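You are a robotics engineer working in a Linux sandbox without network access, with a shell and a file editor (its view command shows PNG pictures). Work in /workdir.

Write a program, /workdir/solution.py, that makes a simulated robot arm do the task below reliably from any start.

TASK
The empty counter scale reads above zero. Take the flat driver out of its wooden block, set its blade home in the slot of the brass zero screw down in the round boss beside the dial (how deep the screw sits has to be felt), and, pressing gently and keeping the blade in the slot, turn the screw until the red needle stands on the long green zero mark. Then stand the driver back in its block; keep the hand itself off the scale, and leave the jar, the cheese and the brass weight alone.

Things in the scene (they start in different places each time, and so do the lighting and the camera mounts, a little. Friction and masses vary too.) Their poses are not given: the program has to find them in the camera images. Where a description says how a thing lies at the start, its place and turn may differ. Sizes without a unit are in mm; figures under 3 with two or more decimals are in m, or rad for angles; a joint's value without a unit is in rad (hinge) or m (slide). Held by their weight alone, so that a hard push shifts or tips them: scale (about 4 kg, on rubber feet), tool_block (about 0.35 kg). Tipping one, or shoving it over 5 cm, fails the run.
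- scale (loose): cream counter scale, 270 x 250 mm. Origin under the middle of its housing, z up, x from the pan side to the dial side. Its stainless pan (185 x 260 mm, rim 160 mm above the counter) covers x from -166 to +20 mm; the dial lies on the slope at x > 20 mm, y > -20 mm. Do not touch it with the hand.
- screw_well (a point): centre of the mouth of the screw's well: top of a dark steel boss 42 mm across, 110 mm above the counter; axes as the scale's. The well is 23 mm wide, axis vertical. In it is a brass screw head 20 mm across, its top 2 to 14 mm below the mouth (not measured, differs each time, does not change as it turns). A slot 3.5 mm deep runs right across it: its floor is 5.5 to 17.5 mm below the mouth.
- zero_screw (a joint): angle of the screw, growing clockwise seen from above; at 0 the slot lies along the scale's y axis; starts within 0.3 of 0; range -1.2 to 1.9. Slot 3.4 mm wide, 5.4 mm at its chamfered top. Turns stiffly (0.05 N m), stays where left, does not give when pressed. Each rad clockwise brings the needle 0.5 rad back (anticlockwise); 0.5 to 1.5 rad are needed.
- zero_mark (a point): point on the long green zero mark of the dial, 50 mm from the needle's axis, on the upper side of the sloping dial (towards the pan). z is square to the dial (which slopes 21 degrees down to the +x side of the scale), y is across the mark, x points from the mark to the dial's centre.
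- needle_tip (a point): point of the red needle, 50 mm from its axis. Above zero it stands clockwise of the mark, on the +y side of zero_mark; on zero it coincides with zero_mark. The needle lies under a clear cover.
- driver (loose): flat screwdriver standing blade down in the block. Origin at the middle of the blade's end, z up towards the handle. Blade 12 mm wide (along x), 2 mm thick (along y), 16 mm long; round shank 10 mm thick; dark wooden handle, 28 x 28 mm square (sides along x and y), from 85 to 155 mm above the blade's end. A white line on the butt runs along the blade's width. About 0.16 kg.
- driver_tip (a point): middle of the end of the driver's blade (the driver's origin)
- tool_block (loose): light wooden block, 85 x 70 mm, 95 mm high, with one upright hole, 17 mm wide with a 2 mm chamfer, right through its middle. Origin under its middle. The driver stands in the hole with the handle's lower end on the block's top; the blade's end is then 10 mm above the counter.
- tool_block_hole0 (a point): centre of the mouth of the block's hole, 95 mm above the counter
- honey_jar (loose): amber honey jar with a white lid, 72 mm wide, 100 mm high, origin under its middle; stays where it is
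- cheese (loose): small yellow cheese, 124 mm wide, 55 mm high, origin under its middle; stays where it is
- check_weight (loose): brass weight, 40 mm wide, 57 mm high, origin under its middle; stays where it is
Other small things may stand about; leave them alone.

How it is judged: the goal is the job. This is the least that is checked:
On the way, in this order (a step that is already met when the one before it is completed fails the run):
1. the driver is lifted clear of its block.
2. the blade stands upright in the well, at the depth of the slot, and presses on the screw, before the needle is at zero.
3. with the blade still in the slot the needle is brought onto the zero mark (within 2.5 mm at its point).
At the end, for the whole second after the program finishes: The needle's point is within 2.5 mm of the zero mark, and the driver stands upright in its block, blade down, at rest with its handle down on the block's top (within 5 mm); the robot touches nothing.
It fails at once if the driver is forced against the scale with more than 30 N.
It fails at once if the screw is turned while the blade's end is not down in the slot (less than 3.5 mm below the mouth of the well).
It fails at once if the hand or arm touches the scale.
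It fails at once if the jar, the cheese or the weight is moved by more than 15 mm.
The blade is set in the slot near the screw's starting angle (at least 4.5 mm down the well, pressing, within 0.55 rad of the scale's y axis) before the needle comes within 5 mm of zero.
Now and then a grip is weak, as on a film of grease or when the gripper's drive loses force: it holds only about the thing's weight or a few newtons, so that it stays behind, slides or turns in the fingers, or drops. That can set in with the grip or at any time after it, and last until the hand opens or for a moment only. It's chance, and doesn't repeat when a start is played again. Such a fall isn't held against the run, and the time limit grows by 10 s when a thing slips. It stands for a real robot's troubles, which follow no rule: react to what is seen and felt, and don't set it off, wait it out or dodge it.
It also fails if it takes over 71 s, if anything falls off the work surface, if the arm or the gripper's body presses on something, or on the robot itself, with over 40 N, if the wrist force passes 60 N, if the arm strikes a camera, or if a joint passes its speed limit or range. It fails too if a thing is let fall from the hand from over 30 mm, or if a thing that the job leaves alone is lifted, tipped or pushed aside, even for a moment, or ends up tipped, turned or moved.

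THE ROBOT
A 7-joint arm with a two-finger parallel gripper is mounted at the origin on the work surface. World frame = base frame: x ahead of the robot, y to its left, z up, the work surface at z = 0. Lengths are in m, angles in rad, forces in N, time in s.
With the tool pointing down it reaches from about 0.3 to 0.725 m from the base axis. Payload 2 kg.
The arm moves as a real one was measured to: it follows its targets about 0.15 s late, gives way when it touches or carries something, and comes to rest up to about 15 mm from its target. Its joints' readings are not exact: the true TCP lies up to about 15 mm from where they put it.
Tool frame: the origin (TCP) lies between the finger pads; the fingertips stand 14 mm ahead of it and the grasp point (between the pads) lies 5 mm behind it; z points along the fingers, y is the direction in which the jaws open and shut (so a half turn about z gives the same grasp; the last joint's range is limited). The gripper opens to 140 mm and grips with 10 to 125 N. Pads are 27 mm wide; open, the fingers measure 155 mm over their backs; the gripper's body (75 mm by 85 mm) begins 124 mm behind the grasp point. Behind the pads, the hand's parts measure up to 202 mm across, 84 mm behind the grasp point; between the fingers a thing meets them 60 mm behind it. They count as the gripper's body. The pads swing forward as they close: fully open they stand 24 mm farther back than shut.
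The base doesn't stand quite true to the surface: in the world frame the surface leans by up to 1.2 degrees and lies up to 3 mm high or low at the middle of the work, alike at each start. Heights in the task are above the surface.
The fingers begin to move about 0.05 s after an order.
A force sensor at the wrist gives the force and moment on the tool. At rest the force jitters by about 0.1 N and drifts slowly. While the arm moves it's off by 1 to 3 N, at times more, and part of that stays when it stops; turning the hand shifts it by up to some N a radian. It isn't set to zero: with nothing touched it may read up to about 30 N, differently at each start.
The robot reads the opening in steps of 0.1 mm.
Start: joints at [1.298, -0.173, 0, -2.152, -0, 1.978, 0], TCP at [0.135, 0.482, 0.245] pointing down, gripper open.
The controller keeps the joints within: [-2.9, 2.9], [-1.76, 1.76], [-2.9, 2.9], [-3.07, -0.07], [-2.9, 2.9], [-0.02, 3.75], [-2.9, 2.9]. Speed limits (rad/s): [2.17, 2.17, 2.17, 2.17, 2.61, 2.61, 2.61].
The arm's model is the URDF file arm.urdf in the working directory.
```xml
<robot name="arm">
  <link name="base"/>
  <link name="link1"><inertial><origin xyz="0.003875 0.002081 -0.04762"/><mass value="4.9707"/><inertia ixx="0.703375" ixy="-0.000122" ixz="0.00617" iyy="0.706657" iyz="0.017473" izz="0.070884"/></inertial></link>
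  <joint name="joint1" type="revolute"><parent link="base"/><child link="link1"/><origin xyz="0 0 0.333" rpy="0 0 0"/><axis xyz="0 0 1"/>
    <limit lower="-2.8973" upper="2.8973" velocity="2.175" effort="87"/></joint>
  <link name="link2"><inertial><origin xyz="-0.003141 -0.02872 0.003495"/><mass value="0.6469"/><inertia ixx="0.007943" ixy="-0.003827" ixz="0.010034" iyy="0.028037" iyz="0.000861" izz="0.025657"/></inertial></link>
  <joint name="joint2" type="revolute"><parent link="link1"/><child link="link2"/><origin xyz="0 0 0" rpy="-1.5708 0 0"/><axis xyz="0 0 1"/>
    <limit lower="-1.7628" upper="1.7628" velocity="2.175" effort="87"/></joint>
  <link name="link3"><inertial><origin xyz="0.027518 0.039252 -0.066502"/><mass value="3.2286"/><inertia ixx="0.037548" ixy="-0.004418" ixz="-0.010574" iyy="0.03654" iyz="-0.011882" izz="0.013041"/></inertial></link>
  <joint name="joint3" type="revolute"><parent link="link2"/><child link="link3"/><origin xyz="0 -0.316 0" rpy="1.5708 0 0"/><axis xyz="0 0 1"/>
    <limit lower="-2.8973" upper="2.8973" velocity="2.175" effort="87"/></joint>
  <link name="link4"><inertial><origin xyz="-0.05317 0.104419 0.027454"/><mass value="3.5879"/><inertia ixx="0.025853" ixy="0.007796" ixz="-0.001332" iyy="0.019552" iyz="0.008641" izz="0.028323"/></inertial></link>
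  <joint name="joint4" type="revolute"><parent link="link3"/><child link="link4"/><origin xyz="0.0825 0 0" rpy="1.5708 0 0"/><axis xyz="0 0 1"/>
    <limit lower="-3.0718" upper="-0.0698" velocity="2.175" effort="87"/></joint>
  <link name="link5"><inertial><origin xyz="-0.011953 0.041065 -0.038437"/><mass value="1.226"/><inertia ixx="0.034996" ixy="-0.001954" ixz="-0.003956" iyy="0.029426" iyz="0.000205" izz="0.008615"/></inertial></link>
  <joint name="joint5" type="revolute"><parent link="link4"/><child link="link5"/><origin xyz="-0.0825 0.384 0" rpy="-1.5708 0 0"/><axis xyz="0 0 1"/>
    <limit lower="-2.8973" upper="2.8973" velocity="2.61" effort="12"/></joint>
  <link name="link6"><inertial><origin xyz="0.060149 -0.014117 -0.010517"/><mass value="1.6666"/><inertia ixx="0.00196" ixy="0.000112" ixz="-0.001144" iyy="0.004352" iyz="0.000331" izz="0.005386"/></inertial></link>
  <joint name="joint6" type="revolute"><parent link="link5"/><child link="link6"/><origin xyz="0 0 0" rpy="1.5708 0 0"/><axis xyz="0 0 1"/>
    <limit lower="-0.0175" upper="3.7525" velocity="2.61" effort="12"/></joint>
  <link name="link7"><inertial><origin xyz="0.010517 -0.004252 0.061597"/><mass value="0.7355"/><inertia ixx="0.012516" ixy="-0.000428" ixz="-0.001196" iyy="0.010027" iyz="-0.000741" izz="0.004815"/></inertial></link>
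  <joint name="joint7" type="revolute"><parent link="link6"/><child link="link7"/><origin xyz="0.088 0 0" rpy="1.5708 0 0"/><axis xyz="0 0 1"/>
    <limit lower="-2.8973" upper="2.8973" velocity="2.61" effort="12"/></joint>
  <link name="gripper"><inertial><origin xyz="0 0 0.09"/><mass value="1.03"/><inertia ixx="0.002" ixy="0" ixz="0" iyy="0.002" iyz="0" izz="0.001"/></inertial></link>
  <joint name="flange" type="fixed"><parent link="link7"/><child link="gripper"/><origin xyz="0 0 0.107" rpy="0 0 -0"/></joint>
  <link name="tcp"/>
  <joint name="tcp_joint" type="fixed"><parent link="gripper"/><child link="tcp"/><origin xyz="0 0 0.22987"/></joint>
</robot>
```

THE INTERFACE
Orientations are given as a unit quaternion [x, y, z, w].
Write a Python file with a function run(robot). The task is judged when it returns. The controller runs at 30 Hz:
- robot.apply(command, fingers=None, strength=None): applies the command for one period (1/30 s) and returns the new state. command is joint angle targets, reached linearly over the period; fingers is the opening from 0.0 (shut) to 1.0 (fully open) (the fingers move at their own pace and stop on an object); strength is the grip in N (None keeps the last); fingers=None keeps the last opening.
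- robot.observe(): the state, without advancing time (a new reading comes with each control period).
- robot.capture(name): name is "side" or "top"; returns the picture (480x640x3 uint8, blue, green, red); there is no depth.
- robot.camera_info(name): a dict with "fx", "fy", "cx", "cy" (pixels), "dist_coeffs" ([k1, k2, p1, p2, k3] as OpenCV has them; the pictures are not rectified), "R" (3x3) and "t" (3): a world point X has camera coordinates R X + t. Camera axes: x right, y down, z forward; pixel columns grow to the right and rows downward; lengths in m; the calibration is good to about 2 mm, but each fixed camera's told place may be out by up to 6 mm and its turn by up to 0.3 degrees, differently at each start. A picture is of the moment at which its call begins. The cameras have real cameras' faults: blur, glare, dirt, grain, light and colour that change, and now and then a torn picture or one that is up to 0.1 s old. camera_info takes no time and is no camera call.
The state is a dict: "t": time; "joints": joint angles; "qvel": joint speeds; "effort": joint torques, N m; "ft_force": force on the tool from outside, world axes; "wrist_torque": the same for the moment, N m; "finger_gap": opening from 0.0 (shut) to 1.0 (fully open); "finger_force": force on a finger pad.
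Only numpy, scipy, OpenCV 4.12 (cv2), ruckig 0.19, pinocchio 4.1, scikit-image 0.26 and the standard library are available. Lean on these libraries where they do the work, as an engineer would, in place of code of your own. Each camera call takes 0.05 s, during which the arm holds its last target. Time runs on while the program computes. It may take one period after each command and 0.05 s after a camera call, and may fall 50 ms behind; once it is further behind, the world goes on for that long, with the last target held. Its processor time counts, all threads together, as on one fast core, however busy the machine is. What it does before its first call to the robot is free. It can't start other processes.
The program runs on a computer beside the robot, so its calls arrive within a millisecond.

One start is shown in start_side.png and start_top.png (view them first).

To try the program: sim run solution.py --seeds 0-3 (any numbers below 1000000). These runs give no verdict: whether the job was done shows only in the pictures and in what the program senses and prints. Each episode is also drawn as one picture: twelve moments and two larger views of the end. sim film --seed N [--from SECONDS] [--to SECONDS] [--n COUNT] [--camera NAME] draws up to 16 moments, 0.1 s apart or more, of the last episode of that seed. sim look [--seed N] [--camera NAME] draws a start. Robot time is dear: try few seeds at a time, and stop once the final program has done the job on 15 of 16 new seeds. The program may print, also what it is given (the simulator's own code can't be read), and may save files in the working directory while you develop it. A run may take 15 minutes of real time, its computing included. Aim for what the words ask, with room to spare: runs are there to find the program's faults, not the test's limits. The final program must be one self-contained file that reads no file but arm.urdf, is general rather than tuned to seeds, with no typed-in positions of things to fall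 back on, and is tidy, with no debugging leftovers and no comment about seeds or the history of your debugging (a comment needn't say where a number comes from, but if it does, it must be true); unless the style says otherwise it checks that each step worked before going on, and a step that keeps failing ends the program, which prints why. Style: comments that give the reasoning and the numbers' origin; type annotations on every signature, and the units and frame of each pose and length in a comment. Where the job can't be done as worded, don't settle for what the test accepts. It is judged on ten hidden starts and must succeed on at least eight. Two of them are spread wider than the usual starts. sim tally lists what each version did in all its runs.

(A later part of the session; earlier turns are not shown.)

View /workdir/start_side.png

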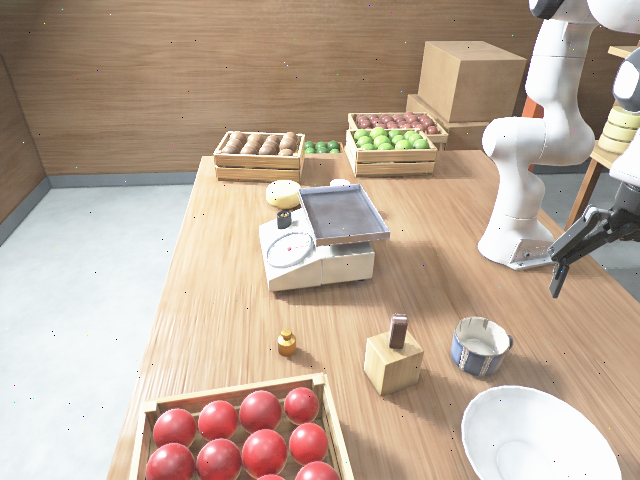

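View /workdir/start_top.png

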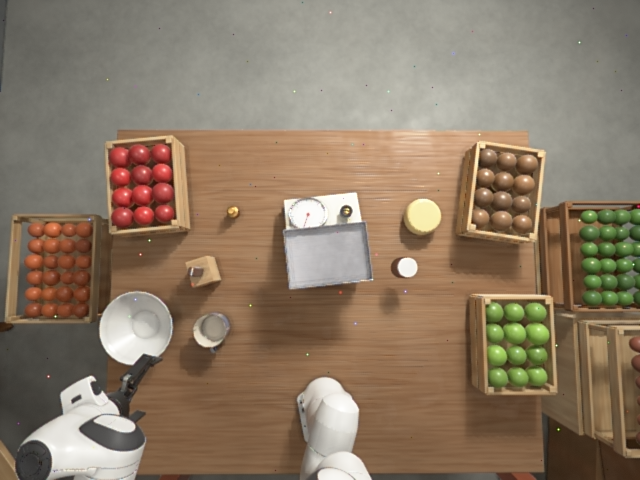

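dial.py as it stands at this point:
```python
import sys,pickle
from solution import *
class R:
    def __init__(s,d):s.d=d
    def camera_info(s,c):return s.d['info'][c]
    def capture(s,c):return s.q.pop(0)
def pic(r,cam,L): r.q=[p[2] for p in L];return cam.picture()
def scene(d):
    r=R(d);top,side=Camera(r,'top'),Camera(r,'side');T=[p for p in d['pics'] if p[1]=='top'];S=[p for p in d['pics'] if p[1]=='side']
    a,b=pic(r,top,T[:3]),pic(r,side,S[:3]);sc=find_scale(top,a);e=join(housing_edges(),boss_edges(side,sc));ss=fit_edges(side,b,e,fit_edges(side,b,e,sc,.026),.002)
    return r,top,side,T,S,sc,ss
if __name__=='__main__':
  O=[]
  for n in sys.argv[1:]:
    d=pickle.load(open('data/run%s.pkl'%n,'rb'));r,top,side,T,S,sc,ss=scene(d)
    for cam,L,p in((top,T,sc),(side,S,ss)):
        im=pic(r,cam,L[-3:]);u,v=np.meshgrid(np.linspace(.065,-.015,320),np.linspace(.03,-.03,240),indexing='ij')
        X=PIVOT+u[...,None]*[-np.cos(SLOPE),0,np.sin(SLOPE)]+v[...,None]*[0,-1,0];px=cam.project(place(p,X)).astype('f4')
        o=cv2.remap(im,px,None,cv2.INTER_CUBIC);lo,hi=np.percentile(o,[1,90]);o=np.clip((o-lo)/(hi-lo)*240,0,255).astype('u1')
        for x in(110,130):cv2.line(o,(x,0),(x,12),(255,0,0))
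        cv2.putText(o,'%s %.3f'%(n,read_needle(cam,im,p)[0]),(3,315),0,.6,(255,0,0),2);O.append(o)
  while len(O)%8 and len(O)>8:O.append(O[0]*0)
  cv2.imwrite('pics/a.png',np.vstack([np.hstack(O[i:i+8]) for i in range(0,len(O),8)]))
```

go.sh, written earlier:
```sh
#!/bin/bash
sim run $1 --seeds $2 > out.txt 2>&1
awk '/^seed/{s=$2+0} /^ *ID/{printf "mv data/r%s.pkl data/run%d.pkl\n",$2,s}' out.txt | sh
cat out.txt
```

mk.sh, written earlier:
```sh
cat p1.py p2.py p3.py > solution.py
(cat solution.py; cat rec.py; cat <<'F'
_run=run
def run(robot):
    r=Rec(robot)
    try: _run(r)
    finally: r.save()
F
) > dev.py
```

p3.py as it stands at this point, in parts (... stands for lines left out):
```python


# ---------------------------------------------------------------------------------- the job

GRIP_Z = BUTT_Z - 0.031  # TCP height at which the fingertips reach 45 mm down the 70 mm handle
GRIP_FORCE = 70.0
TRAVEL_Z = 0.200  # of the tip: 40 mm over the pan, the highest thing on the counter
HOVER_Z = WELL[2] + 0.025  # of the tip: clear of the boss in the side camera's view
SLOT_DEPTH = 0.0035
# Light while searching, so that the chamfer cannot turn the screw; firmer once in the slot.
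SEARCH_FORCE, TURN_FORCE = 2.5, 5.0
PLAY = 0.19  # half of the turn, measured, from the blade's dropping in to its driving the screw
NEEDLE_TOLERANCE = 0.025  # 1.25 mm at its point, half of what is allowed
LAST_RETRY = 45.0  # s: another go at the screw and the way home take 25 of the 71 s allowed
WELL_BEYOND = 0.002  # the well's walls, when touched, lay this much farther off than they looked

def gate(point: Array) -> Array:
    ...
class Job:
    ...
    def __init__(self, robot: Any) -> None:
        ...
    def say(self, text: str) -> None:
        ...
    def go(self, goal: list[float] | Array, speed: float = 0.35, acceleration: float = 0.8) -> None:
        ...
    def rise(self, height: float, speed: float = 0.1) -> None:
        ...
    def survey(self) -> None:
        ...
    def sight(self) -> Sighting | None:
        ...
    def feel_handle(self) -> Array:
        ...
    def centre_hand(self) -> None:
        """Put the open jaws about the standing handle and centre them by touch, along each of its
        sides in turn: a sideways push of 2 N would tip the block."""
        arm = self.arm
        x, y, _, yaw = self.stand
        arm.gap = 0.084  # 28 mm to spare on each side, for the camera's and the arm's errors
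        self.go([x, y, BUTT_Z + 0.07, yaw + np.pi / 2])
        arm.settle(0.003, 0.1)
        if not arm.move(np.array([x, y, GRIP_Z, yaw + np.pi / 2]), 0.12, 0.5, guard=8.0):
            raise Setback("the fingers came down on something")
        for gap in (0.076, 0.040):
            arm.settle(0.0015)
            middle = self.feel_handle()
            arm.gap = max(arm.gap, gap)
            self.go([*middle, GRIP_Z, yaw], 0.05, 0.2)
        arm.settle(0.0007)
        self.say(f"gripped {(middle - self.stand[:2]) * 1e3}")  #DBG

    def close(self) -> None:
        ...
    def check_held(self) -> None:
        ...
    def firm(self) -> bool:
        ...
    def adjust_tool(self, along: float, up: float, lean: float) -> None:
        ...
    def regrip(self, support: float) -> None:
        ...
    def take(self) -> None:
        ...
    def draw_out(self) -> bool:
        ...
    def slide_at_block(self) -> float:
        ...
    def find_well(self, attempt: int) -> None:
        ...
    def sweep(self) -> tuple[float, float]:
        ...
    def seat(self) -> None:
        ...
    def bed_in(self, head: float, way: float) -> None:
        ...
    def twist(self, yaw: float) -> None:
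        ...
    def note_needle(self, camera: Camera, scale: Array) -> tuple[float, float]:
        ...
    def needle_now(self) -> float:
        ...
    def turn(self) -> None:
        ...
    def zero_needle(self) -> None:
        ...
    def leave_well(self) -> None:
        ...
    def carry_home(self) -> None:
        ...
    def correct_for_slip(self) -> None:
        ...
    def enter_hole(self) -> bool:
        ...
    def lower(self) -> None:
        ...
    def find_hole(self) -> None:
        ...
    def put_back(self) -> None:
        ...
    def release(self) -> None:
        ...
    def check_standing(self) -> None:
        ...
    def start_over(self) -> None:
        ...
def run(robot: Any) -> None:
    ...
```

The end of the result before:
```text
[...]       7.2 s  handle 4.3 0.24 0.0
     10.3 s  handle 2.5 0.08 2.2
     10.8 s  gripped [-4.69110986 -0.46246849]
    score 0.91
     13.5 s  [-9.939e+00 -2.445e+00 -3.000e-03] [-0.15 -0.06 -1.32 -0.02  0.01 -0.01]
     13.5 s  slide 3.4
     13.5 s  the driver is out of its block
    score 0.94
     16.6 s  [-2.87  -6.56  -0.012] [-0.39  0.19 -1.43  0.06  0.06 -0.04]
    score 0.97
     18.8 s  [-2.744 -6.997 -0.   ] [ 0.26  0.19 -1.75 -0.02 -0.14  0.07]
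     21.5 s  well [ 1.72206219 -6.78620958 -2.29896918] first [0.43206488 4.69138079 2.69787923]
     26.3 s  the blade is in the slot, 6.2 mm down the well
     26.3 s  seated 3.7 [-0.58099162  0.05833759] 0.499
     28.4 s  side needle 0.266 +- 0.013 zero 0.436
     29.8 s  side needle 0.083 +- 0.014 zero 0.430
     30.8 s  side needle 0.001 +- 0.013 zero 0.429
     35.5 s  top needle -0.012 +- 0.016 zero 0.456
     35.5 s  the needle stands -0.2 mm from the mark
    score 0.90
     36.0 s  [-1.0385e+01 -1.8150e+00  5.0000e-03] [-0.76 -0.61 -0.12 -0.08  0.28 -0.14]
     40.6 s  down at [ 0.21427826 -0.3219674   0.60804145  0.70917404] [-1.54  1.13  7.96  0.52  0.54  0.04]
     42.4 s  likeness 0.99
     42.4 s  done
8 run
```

```bash
cd /workdir; export OMP_NUM_THREADS=1 OPENBLAS_NUM_THREADS=1; python3 - <<'E'
import numpy as np
D=np.array([(.591,-.401,-.2,-2.3),(.535,.329,3.5,-9.4),(.435,.29,5.1,-.7),(.335,.422,13.6,-2.8),(.52,-.273,-5.4,-9.2),(.596,.379,4,-9),(.415,.262,4.9,-5.2),(.5,-.386,2.2,-3.3),(.525,-.286,-1.2,-6.5),(.538,-.383,-1.4,-8),(.409,.263,6.2,-2.4),(.542,.189,7,1.8),(.617,-.252,-1.4,-8.7),(.466,-.42,-11.3,-9),(.53,.239,4.4,-13.7),(.424,.273,11.7,-6),(.513,-.307,-9.2,-18),(.463,.409,8.6,-.5),(.336,-.34,-4.7,-.5)])
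a=(D[:,0]*D[:,3]-D[:,1]*D[:,2])/(D[:,:2]**2).sum(1);print(len(D),a.mean(),a.std())
def rep(s,a,b):
    assert a in s,a
    return s.replace(a,b)
s=open('p3.py').read()
s=rep(s,"GRIP_FORCE = 70.0\n","""GRIP_FORCE = 70.0
# By the joints' readings the jaws found the handle this far round the base from where the top
# camera saw it (mean of 19 starts). Allowing for it only leaves the open jaws more room.
BEARING_ERROR = -0.014
""")
s=rep(s,"        x, y, _, yaw = self.stand\n","        (x, y, _), yaw = rot_z(BEARING_ERROR) @ self.stand[:3], self.stand[3]\n")
open('p3.py','w').write(s)
E
sh mk.sh; cp dev.py dev_f.py; cat >> dev_f.py <<'E'
# fault injection, chosen by the start's id
FAULT={'846687':'behind','631416':'slide_out','810492':'slide_turn','670354':'hole','592591':'shoulder','390872':'blind','141195':'slide_lift'}
_ap=Rec.apply;J=[None];S={'n':0,'on':0}
_init=Job.__init__
def init(s,r): _init(s,r);J[0]=s
Job.__init__=init
import sys
def stack():
    f=sys._getframe();o=[]
    while f:o.append(f.f_code.co_name);f=f.f_back
    return o
def ap(s,q,fingers=None,strength=None):
    k=FAULT.get(s.id);st=stack();j=J[0];loose=False
    if k=='behind' and 'draw_out' in st and S['n']<45: S['n']+=1;loose=j.arm.pose[2]<.06
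    if k=='slide_out' and 'find_well' in st:
        S['n']+=1;loose=S['n'] in(20,21)
    if k=='slide_lift' and 'draw_out' in st and j.arm.pose[2]>.15:
        S['n']+=1;loose=S['n'] in(1,2)
    if k=='slide_turn' and 'twist' in st and not S['on']:
        S['n']+=1;loose=S['n']>60
        if 'regrip' in st and S['n']>60:S['on']=1;loose=False
    o=_ap(s,q,0.0283/.14 if loose else fingers,strength)
    if loose and k!='slide_turn' or (loose and S['n']<75): o=dict(o,finger_force=70.)
    return o
Rec.apply=ap
_pb=Job.put_back
def pb(s):
    k=FAULT.get(s.arm.robot.id)
    if k in('hole','shoulder'):
        s.correct_for_slip();s.hole=np.append(place(s.hole,[.007,0,0] if k=='hole' else [0,.005,0]),s.hole[3]);s.find_hole();s.lower();s.release()
    else:_pb(s)
Job.put_back=pb
_rn=read_needle
def read_needle(c,im,sc): return (0.,np.inf) if c.name=='side' and FAULT.get(c.robot.id)=='blind' else _rn(c,im,sc)
E
./go.sh dev_f.py 3,19,5,13,14,15,16 | grep -v -e drawn -e ID -e score
```

```text
19 -13.894436147686472 8.371457003249958
seed 3: ran (17.57 s, 0.39 s of it while the program computed)
  peaks (forces smoothed over 0.04 s; joint_speed as a share of its limit): {'wrist_N': 19.86, 'joint_speed': 0.57}
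  printed:
      0.9 s  scale at [0.491 0.034 0.    0.045], driver at [ 0.591 -0.401  0.01   0.134], needle 0.48 rad above zero
      8.4 s  handle -2.0 -0.18 0.7
     11.4 s  handle 6.2 0.19 2.2
     12.2 s  gripped [-3.3803409  -2.18333715]
     15.4 s  [-19.385  29.626   0.092] [ 0.04 -0.08 -1.36 -0.01 -0.    0.  ]
     15.4 s  slide 34.9
     16.3 s  giving up: something is in the way
seed 19: ran (43.49 s, 0.41 s of it while the program computed)
  peaks (forces smoothed over 0.04 s; joint_speed as a share of its limit): {'wrist_N': 3.63, 'joint_speed': 0.57}
  printed:
      0.8 s  scale at [ 0.547 -0.043  0.    -0.219], driver at [0.535 0.329 0.01  0.33 ], needle 0.50 rad above zero
      5.9 s  handle -3.5 -0.01 3.0
      8.9 s  handle -2.5 -0.19 0.0
      9.4 s  gripped [ 9.1304559  -8.29195424]
     12.1 s  [ 7.408 -7.266 -0.015] [ 0.24  0.27 -1.55 -0.01 -0.03 -0.  ]
     12.1 s  slide -3.9
     12.1 s  the driver is out of its block
     15.5 s  [ -5.424 -19.129   0.025] [ 0.31  0.2  -1.36  0.02  0.02 -0.01]
     17.6 s  [-9.6960e+00 -1.5204e+01  9.0000e-03] [-0.2   0.56 -1.8  -0.11 -0.1  -0.08]
     20.7 s  well [ -5.66435264 -20.89806116  11.80665252] first [ 0.37189503 12.92870703  6.94654017]
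     25.5 s  the blade is in the slot, 16.1 mm down the well
     25.5 s  seated 3.7 [-0.31816046  0.56547583] 0.311
     27.6 s  side needle 0.274 +- 0.014 zero 0.259
     29.1 s  side needle 0.092 +- 0.017 zero 0.234
     30.1 s  side needle 0.004 +- 0.017 zero 0.238
     35.0 s  top needle -0.025 +- 0.017 zero 0.297
     35.0 s  the needle stands -0.3 mm from the mark
     35.5 s  [ 2.2700e+00 -2.0155e+01 -1.9000e-02] [ 0.17 -0.19  0.35  0.05  0.09  0.1 ]
     40.3 s  down at [ 0.00633338  0.20043981 -3.72517057 -0.01690235] [-0.65 -0.4   2.21 -0.25  0.31  0.01]
     42.0 s  likeness 0.97
     42.0 s  done
seed 5: ran (43.98 s, 0.37 s of it while the program computed)
  peaks (forces smoothed over 0.04 s; joint_speed as a share of its limit): {'wrist_N': 3.99, 'joint_speed': 0.57}
  printed:
      0.8 s  scale at [ 0.499  0.077  0.    -0.119], driver at [ 0.435  0.29   0.01  -0.163], needle 0.31 rad above zero
      5.5 s  handle 0.5 0.12 0.0
      8.6 s  handle 1.8 0.20 0.0
      9.1 s  gripped [ 4.31382537 -4.19729159]
     11.8 s  [ 5.385e+00 -8.452e+00  3.000e-03] [ 0.16  0.45 -1.83  0.02 -0.02 -0.02]
     11.8 s  slide -0.2
     11.8 s  the driver is out of its block
     14.7 s  [ -3.792 -10.286   0.019] [-0.07  0.25 -1.61 -0.02  0.03  0.01]
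     16.8 s  [ -2.986 -10.772   0.013] [-0.61  0.4  -1.62 -0.01 -0.06  0.15]
     19.4 s  well [  0.88759218 -10.54539827   2.14811729] first [0.11719475 1.55445945 0.97066153]
     24.7 s  the blade is in the slot, 15.7 mm down the well
     24.7 s  seated 3.8 [ 0.15519731 -0.27201795] 0.608
     26.5 s  side needle 0.000 +- inf zero 0.914
     27.4 s  the grip is slipping: taking a fresh hold
     28.6 s  side needle 0.071 +- 0.019 zero 0.622
     29.6 s  side needle 0.072 +- 0.020 zero 0.473
     30.5 s  side needle 0.050 +- 0.020 zero 0.448
     31.1 s  side needle 0.000 +- inf zero 0.519
     35.7 s  top needle 0.075 +- 0.014 zero 0.368
     35.7 s  the needle stands +1.4 mm from the mark
     36.2 s  [ 7.557 -8.696 -0.021] [ 1.07 -0.08 -0.05 -0.05  0.02 -0.08]
     40.8 s  down at [ 0.14897773  0.20439124  0.18079216 -0.05726798] [-0.9  -0.14  5.13 -0.18  0.36  0.  ]
     42.5 s  likeness 0.90
     42.5 s  done
seed 13: ran (47.23 s, 0.48 s of it while the program computed)
  peaks (forces smoothed over 0.04 s; joint_speed as a share of its limit): {'wrist_N': 3.95, 'joint_speed': 0.57}
  printed:
      0.7 s  scale at [ 0.649 -0.004  0.    -0.128], driver at [ 0.52  -0.273  0.01  -0.139], needle 0.27 rad above zero
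      7.3 s  handle 2.0 0.26 0.0
     10.3 s  handle -5.5 -0.41 0.0
     11.0 s  gripped [ -5.85545305 -12.5629611 ]
     13.7 s  [-3.102 -2.606  0.009] [ 0.01 -0.1  -1.94 -0.03  0.01 -0.  ]
     13.7 s  slide 0.9
     13.7 s  the driver is out of its block
     16.4 s  [ 5.460e-01 -6.638e+00 -3.000e-03] [-0.22 -0.23 -1.95 -0.07 -0.02 -0.  ]
     18.5 s  [-1.061e+00 -7.441e+00  1.000e-03] [-0.68 -0.65 -2.02 -0.17 -0.2   0.27]
     21.0 s  well [ -5.77338486 -19.3678268   -0.81998832] first [-0.18898059  4.21532536  2.37289887]
     26.4 s  the blade is in the slot, 12.4 mm down the well
     26.4 s  seated 3.6 [ 0.23549336 -0.16994923] 0.623
     28.2 s  side needle 0.162 +- 0.015 zero 0.559
     29.2 s  side needle 0.068 +- 0.016 zero 0.582
     30.3 s  side needle -0.000 +- 0.015 zero 0.567
     34.6 s  top needle 0.000 +- 0.021 zero 0.566
     34.6 s  the needle stands -0.1 mm from the mark
     35.1 s  [-4.793e+00 -2.592e+00 -2.000e-03] [ 0.08  1.12 -0.3   0.13  0.31 -0.41]
     37.1 s  the blade has missed the hole
     38.4 s  the blade has missed the hole
     39.8 s  the blade has missed the hole
     43.8 s  down at [-6.09420023  0.42942472 -0.01643245 -0.06250306] [-1.26  0.43  5.21  0.07  0.5   0.01]
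     45.5 s  likeness 0.94
     45.5 s  done
seed 14: ran (43.88 s, 0.6 s of it while the program computed)
  peaks (forces smoothed over 0.04 s; joint_speed as a share of its limit): {'wrist_N': 4.83, 'joint_speed': 0.57}
  printed:
      0.9 s  scale at [0.547 0.058 0.    0.174], driver at [0.596 0.379 0.01  0.337], needle 0.54 rad above zero
      6.1 s  handle -0.1 0.18 0.0
      9.1 s  handle -4.0 -0.18 0.0
      9.9 s  gripped [  7.30797112 -11.59919712]
     13.1 s  [ 2.0190e+00 -1.1142e+01  6.0000e-03] [-0.25  0.27 -1.35 -0.02 -0.01 -0.  ]
     13.1 s  slide 0.1
     13.1 s  the driver is out of its block
     16.2 s  [-6.571 -9.594  0.016] [-0.1   0.08 -1.37 -0.01  0.03  0.  ]
     18.3 s  [-7.493 -9.55   0.018] [ 0.07 -0.34 -1.5  -0.01 -0.08  0.05]
     20.9 s  well [  0.59546907 -17.15519551   1.38773393] first [-0.02308565  1.83797809  1.13744997]
     24.8 s  the blade is in the slot, 15.3 mm down the well
     24.8 s  seated 2.9 [-0.58235284  1.64751319] 0.907
     27.0 s  side needle 0.258 +- 0.016 zero 0.927
     28.4 s  side needle 0.083 +- 0.017 zero 0.915
     29.4 s  side needle 0.000 +- inf zero 0.916
     34.2 s  top needle 0.053 +- 0.018 zero 0.810
     34.2 s  the needle stands +0.7 mm from the mark
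     34.6 s  [ 8.3600e-01 -1.0997e+01  9.0000e-03] [ 0.08 -0.08  0.27 -0.06  0.1  -0.1 ]
     36.7 s  the blade has missed the hole
     40.5 s  down at [ 2.64939805 -7.14874855  0.10490903  0.09754332] [-1.05  0.29  5.99 -0.07  0.38 -0.01]
     42.3 s  likeness 0.98
     42.3 s  done
seed 15: ran (42.01 s, 0.29 s of it while the program computed)
  peaks (forces smoothed over 0.04 s; joint_speed as a share of its limit): {'wrist_N': 4.34, 'joint_speed': 0.57}
  printed:
      0.8 s  scale at [ 0.519 -0.04   0.    -0.236], driver at [0.415 0.262 0.01  0.156], needle 0.38 rad above zero
      5.5 s  handle -0.5 -0.28 0.0
      8.7 s  handle -0.3 -0.25 0.0
      9.0 s  gripped [ 4.69849205 -5.59050802]
     11.7 s  [ 8.824 -8.943 -0.016] [ 0.1  -0.04 -1.51 -0.02 -0.01 -0.01]
     11.7 s  slide -2.3
     11.7 s  the driver is out of its block
     15.0 s  [-3.6300e-01 -1.1283e+01 -5.0000e-03] [ 0.1  -0.06 -1.24 -0.02  0.01 -0.02]
     17.1 s  [ -0.74  -11.285  -0.   ] [-0.15  0.39 -1.4  -0.06 -0.02  0.05]
     19.5 s  well [ -1.56046571 -13.38129028   3.30122746] first [0.0660069  0.95722643 0.51103961]
     24.6 s  the blade is in the slot, 12.2 mm down the well
     24.6 s  seated 3.4 [ 0.33421367 -0.01696076] 0.369
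     26.5 s  side needle 0.000 +- inf zero 0.740
     27.7 s  side needle 0.000 +- inf zero 0.524
     28.7 s  side needle 0.000 +- inf zero 0.364
     33.6 s  top needle 0.001 +- 0.014 zero 0.363
     33.6 s  the needle stands +0.0 mm from the mark
     34.1 s  [ 8.134e+00 -8.963e+00 -8.000e-03] [ 0.36 -0.49 -0.22  0.05  0.05 -0.06]
     38.8 s  down at [ 0.15879783  0.1455488  -0.10836    -0.12629355] [-1.53 -0.75  6.64 -0.31  0.56 -0.01]
     40.6 s  likeness 0.96
     40.6 s  done
seed 16: ran (43.78 s, 0.23 s of it while the program computed)
  peaks (forces smoothed over 0.04 s; joint_speed as a share of its limit): {'wrist_N': 6.9, 'joint_speed': 0.58}
  printed:
      0.7 s  scale at [ 0.65   0.091  0.    -0.092], driver at [ 0.5   -0.386  0.01  -0.057], needle 0.58 rad above zero
      7.7 s  handle -5.8 -0.19 0.7
     10.8 s  handle 4.7 0.21 3.0
     11.6 s  gripped [ 1.51275372 -2.76341217]
     14.2 s  [ -8.917 -12.119   0.05 ] [ 0.28 -0.14 -1.85 -0.03 -0.01  0.  ]
     14.2 s  slide -9.2
     14.2 s  the driver is out of its block
     17.5 s  [-3.8200e-01 -1.1591e+01 -7.0000e-03] [ 0.16 -0.02 -1.59 -0.06 -0.06  0.  ]
     19.6 s  [-3.5510e+00 -1.0526e+01  1.0000e-03] [ 1.19 -0.34 -1.75 -0.09 -0.31  0.01]
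     21.9 s  well [ 8.75771167 -7.47067998  6.17662939] first [ 0.2555168  -2.89516457 -1.69981497]
     26.3 s  the blade is in the slot, 10.0 mm down the well
     26.3 s  seated 3.5 [ 0.09542854 -0.82926054] 0.349
     28.6 s  side needle 0.300 +- 0.013 zero 0.328
     30.1 s  side needle 0.075 +- 0.016 zero 0.336
     31.1 s  side needle -0.006 +- 0.016 zero 0.339
     35.9 s  top needle -0.024 +- 0.015 zero 0.376
     35.9 s  the needle stands -0.4 mm from the mark
     36.4 s  [-11.985 -11.012   0.047] [-1.31  0.34 -0.14  0.02  0.39  0.04]
     40.6 s  down at [ 1.21030298 -0.35542399 10.25639471  0.26594204] [-0.55  0.71  4.59  0.14  0.35 -0.02]
     42.3 s  likeness 0.91
     42.3 s  done
7 run
```

```bash
cd /workdir; export OMP_NUM_THREADS=1 OPENBLAS_NUM_THREADS=1; python3 pl.py 5 24 32; sim film --seed 3 --from 12 --to 17 --n 12 --camera side; python3 - <<'E'
import pickle,cv2,numpy as np
d=pickle.load(open('data/run3.pkl','rb'));a,b,_=d['sights'][0]
cv2.imwrite('pics/a.png',cv2.resize(np.hstack([a[60:240,220:360],b[60:240,220:360]]),None,fx=4,fy=4,interpolation=cv2.INTER_CUBIC))
E
```

View /workdir/pics/p.png

View /workdir/pics/a.png

```text
picture: /workdir/pics/part_0_3.png
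```

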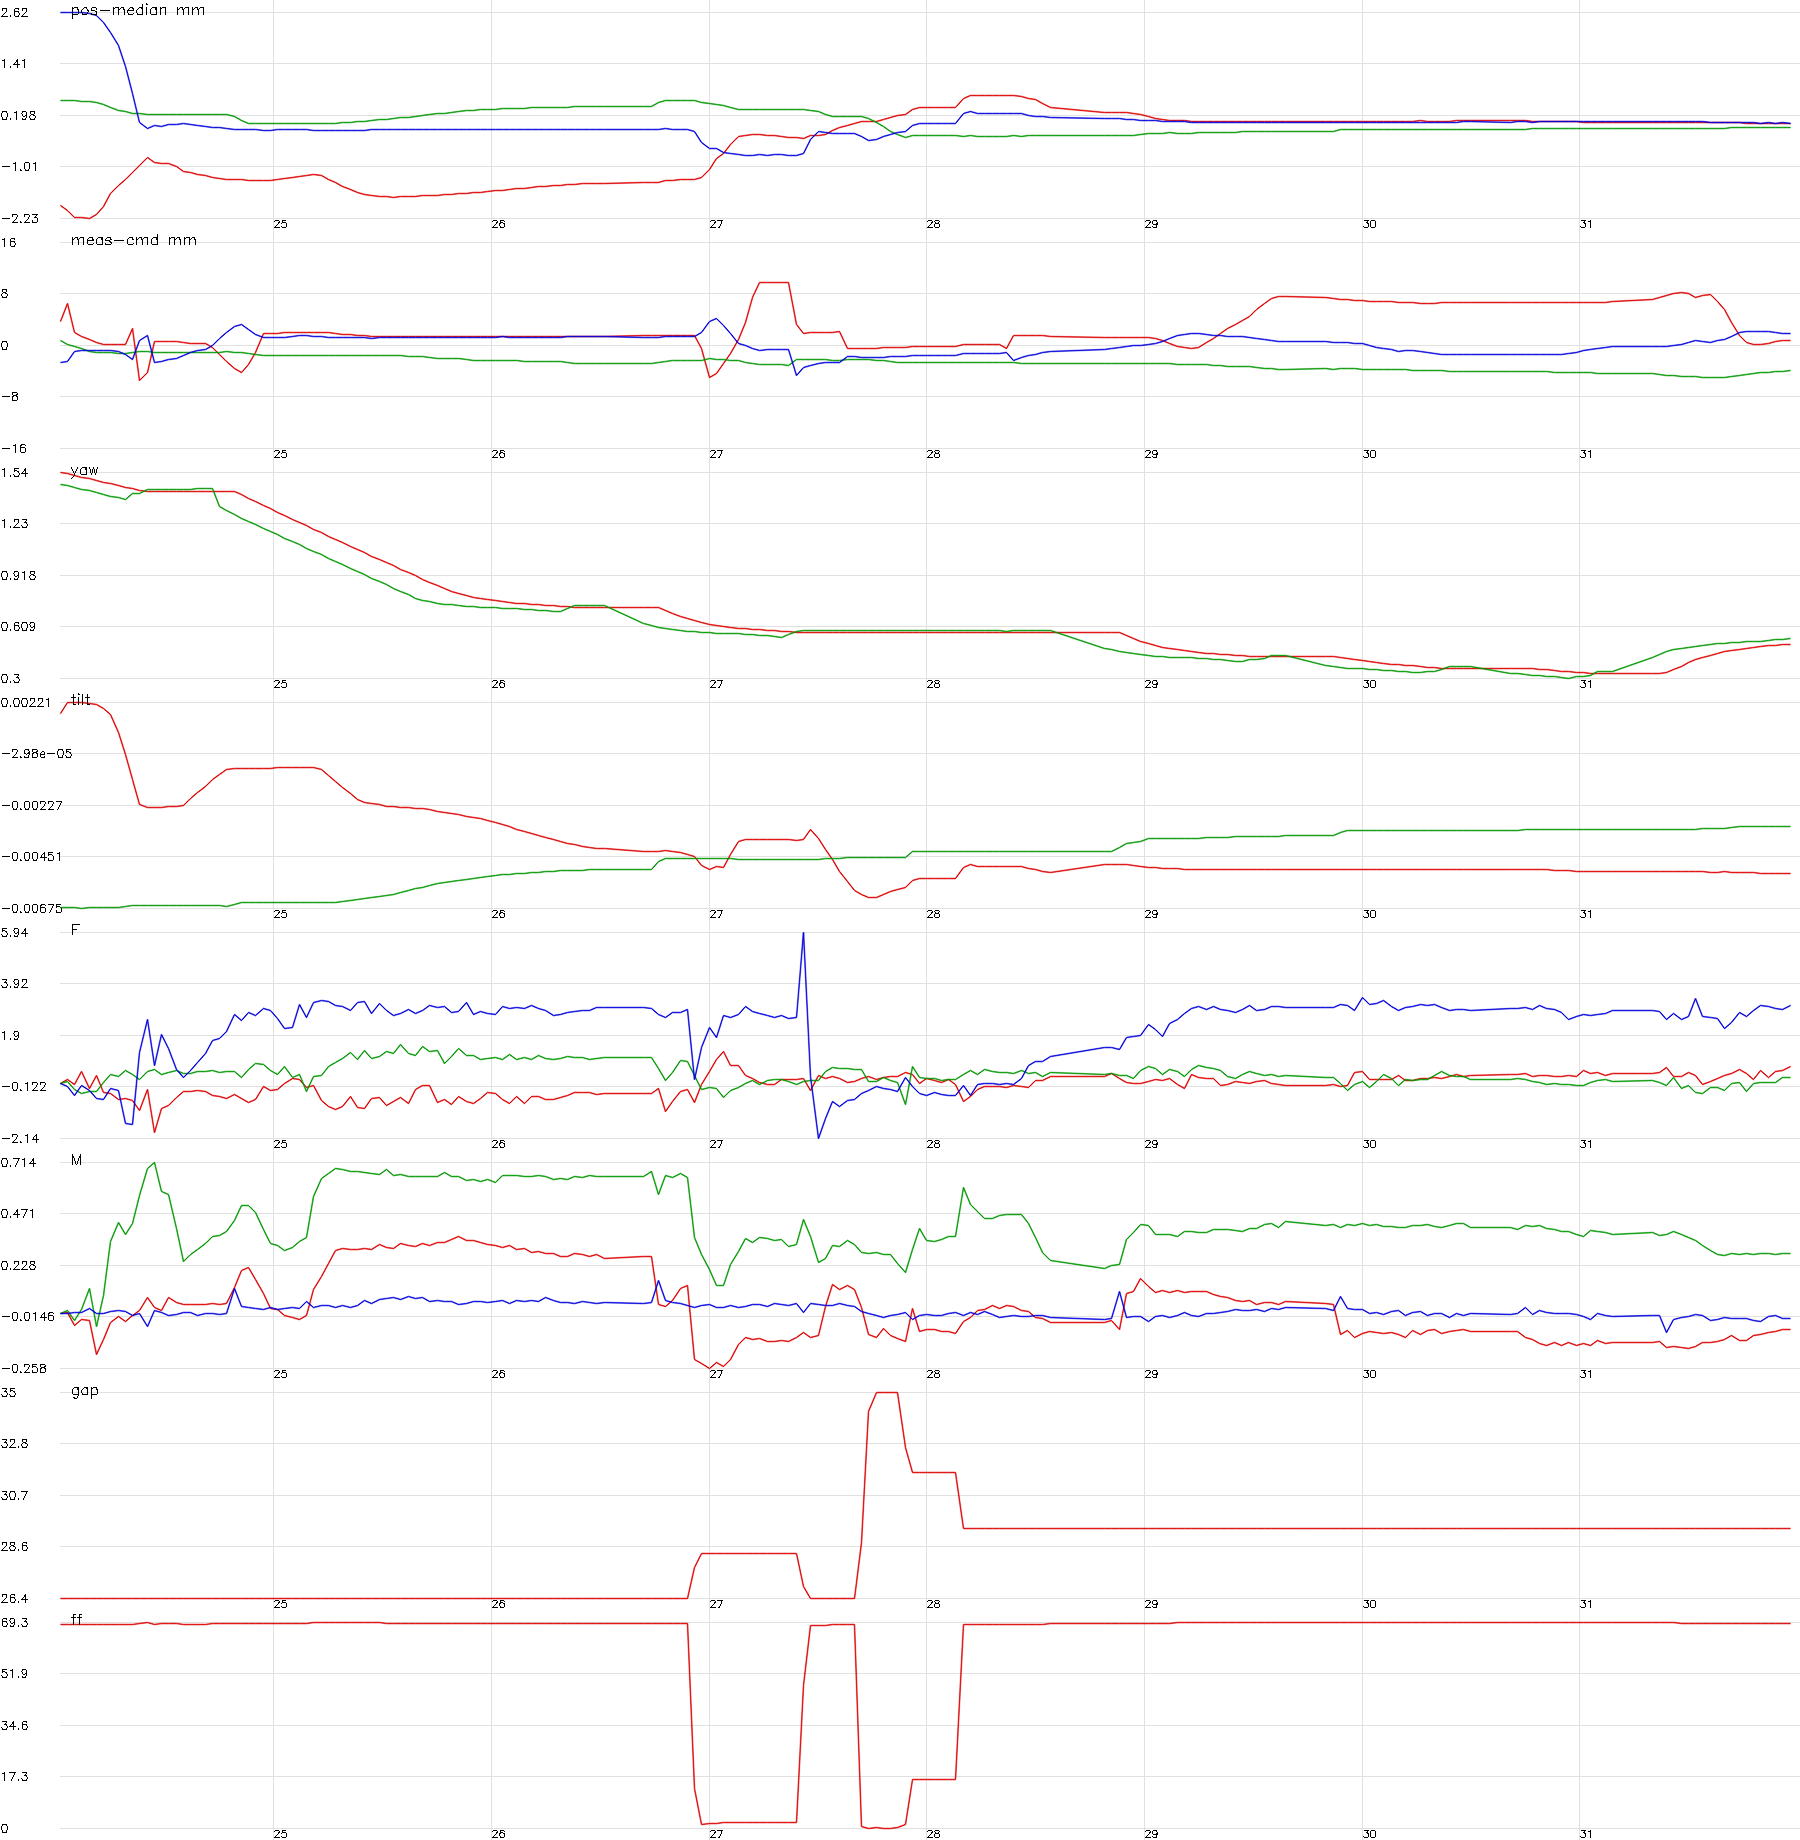

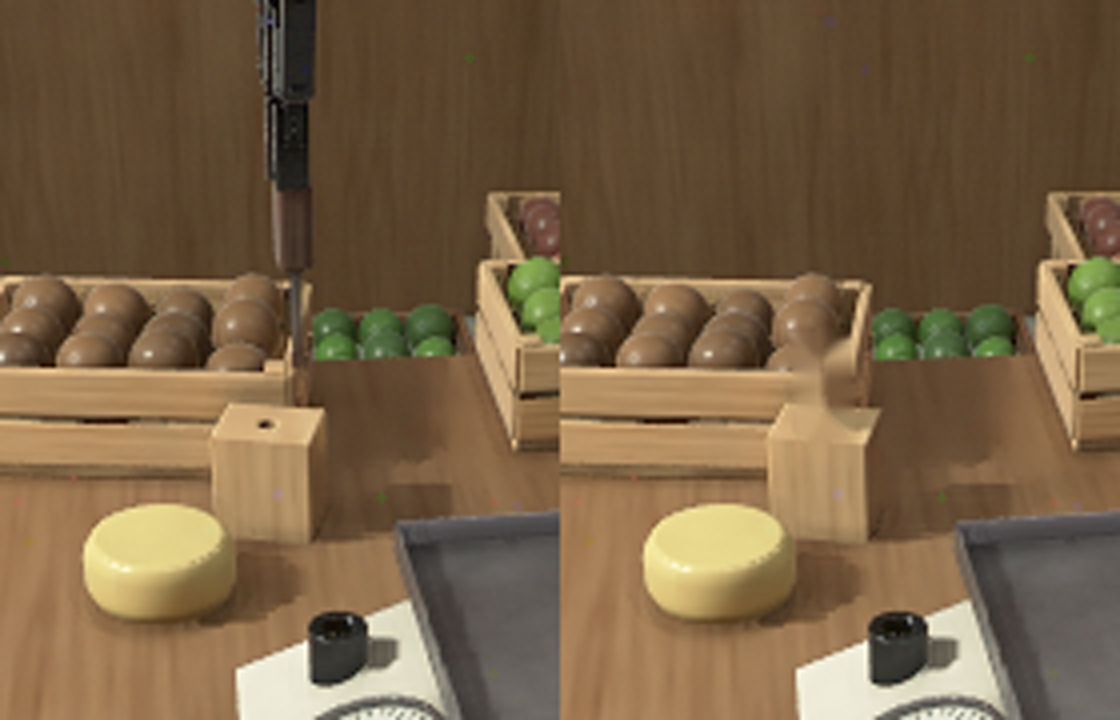

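```bash
cd /workdir; export OMP_NUM_THREADS=1 OPENBLAS_NUM_THREADS=1; cat > t7.py <<'E'
from dial import *
fin={100:-.024,101:-.018,102:-.012,103:-.014,104:.011,106:0,107:-.012,19:-.027,13:.002,14:.05,16:-.02,5:.055,15:-.04}
X=[]
for n,f in fin.items():
    d=pickle.load(open('data/run%s.pkl'%n,'rb'));r,top,side,T,S,sc,ss=scene(d);im=pic(r,top,T[:3])
    a=read_needle(top,im,sc);b=read_needle(side,pic(r,side,S[:3]),ss);X.append((a[0]-b[0],f))
    u=top.project(place(sc,PIVOT));c=sample(im,u[None])[0];w=sample(im,top.project(place(sc,PIVOT+[.0,-.025,0]))[None])[0]
    print(n,np.round([*a,*b],3),'init %.3f final %.3f yawdiff %.3f'%(a[0]-b[0],f,ss[3]-sc[3]),'hub red %.0f'%((c[2]-c[1])-(w[2]-w[1])))
X=np.array(X);print(np.corrcoef(X.T)[0,1],np.polyfit(*X.T,1),X[:,1].std(),(X[:,1]-X[:,0]).std())
E
python3 t7.py; python3 dial.py 100 101 102 103 104 106 107 19 13 16 15 14
```

View /workdir/pics/a.png

```text
100 [0.436 0.018 0.484 0.019] init -0.048 final -0.024 yawdiff 0.007 hub red 43
101 [0.447 0.014 0.467 0.013] init -0.021 final -0.018 yawdiff 0.014 hub red 46
102 [0.411 0.014 0.43  0.013] init -0.020 final -0.012 yawdiff 0.029 hub red 51
103 [0.451 0.016 0.47  0.013] init -0.019 final -0.014 yawdiff 0.012 hub red 30
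104 [0.444 0.015 0.      inf] init 0.444 final 0.011 yawdiff 0.016 hub red 33
106 [0.68  0.015 0.7   0.012] init -0.020 final 0.000 yawdiff 0.006 hub red 39
107 [0.469 0.014 0.479 0.013] init -0.010 final -0.012 yawdiff 0.008 hub red 50
19 [0.504 0.018 0.498 0.013] init 0.006 final -0.027 yawdiff 0.007 hub red 35
13 [0.252 0.017 0.275 0.014] init -0.023 final 0.002 yawdiff 0.019 hub red 39
14 [0.557 0.014 0.523 0.015] init 0.034 final 0.050 yawdiff 0.003 hub red 63
16 [0.581 0.014 0.587 0.013] init -0.006 final -0.020 yawdiff 0.022 hub red 54
5 [0.319 0.014 0.292 0.02 ] init 0.028 final 0.055 yawdiff 0.009 hub red 50
15 [0.377 0.014 0.412 0.014] init -0.035 final -0.040 yawdiff 0.007 hub red 53
0.29299497524672596 [ 0.06456041 -0.00530623] 0.0271439293288257 0.11812078901936941
```

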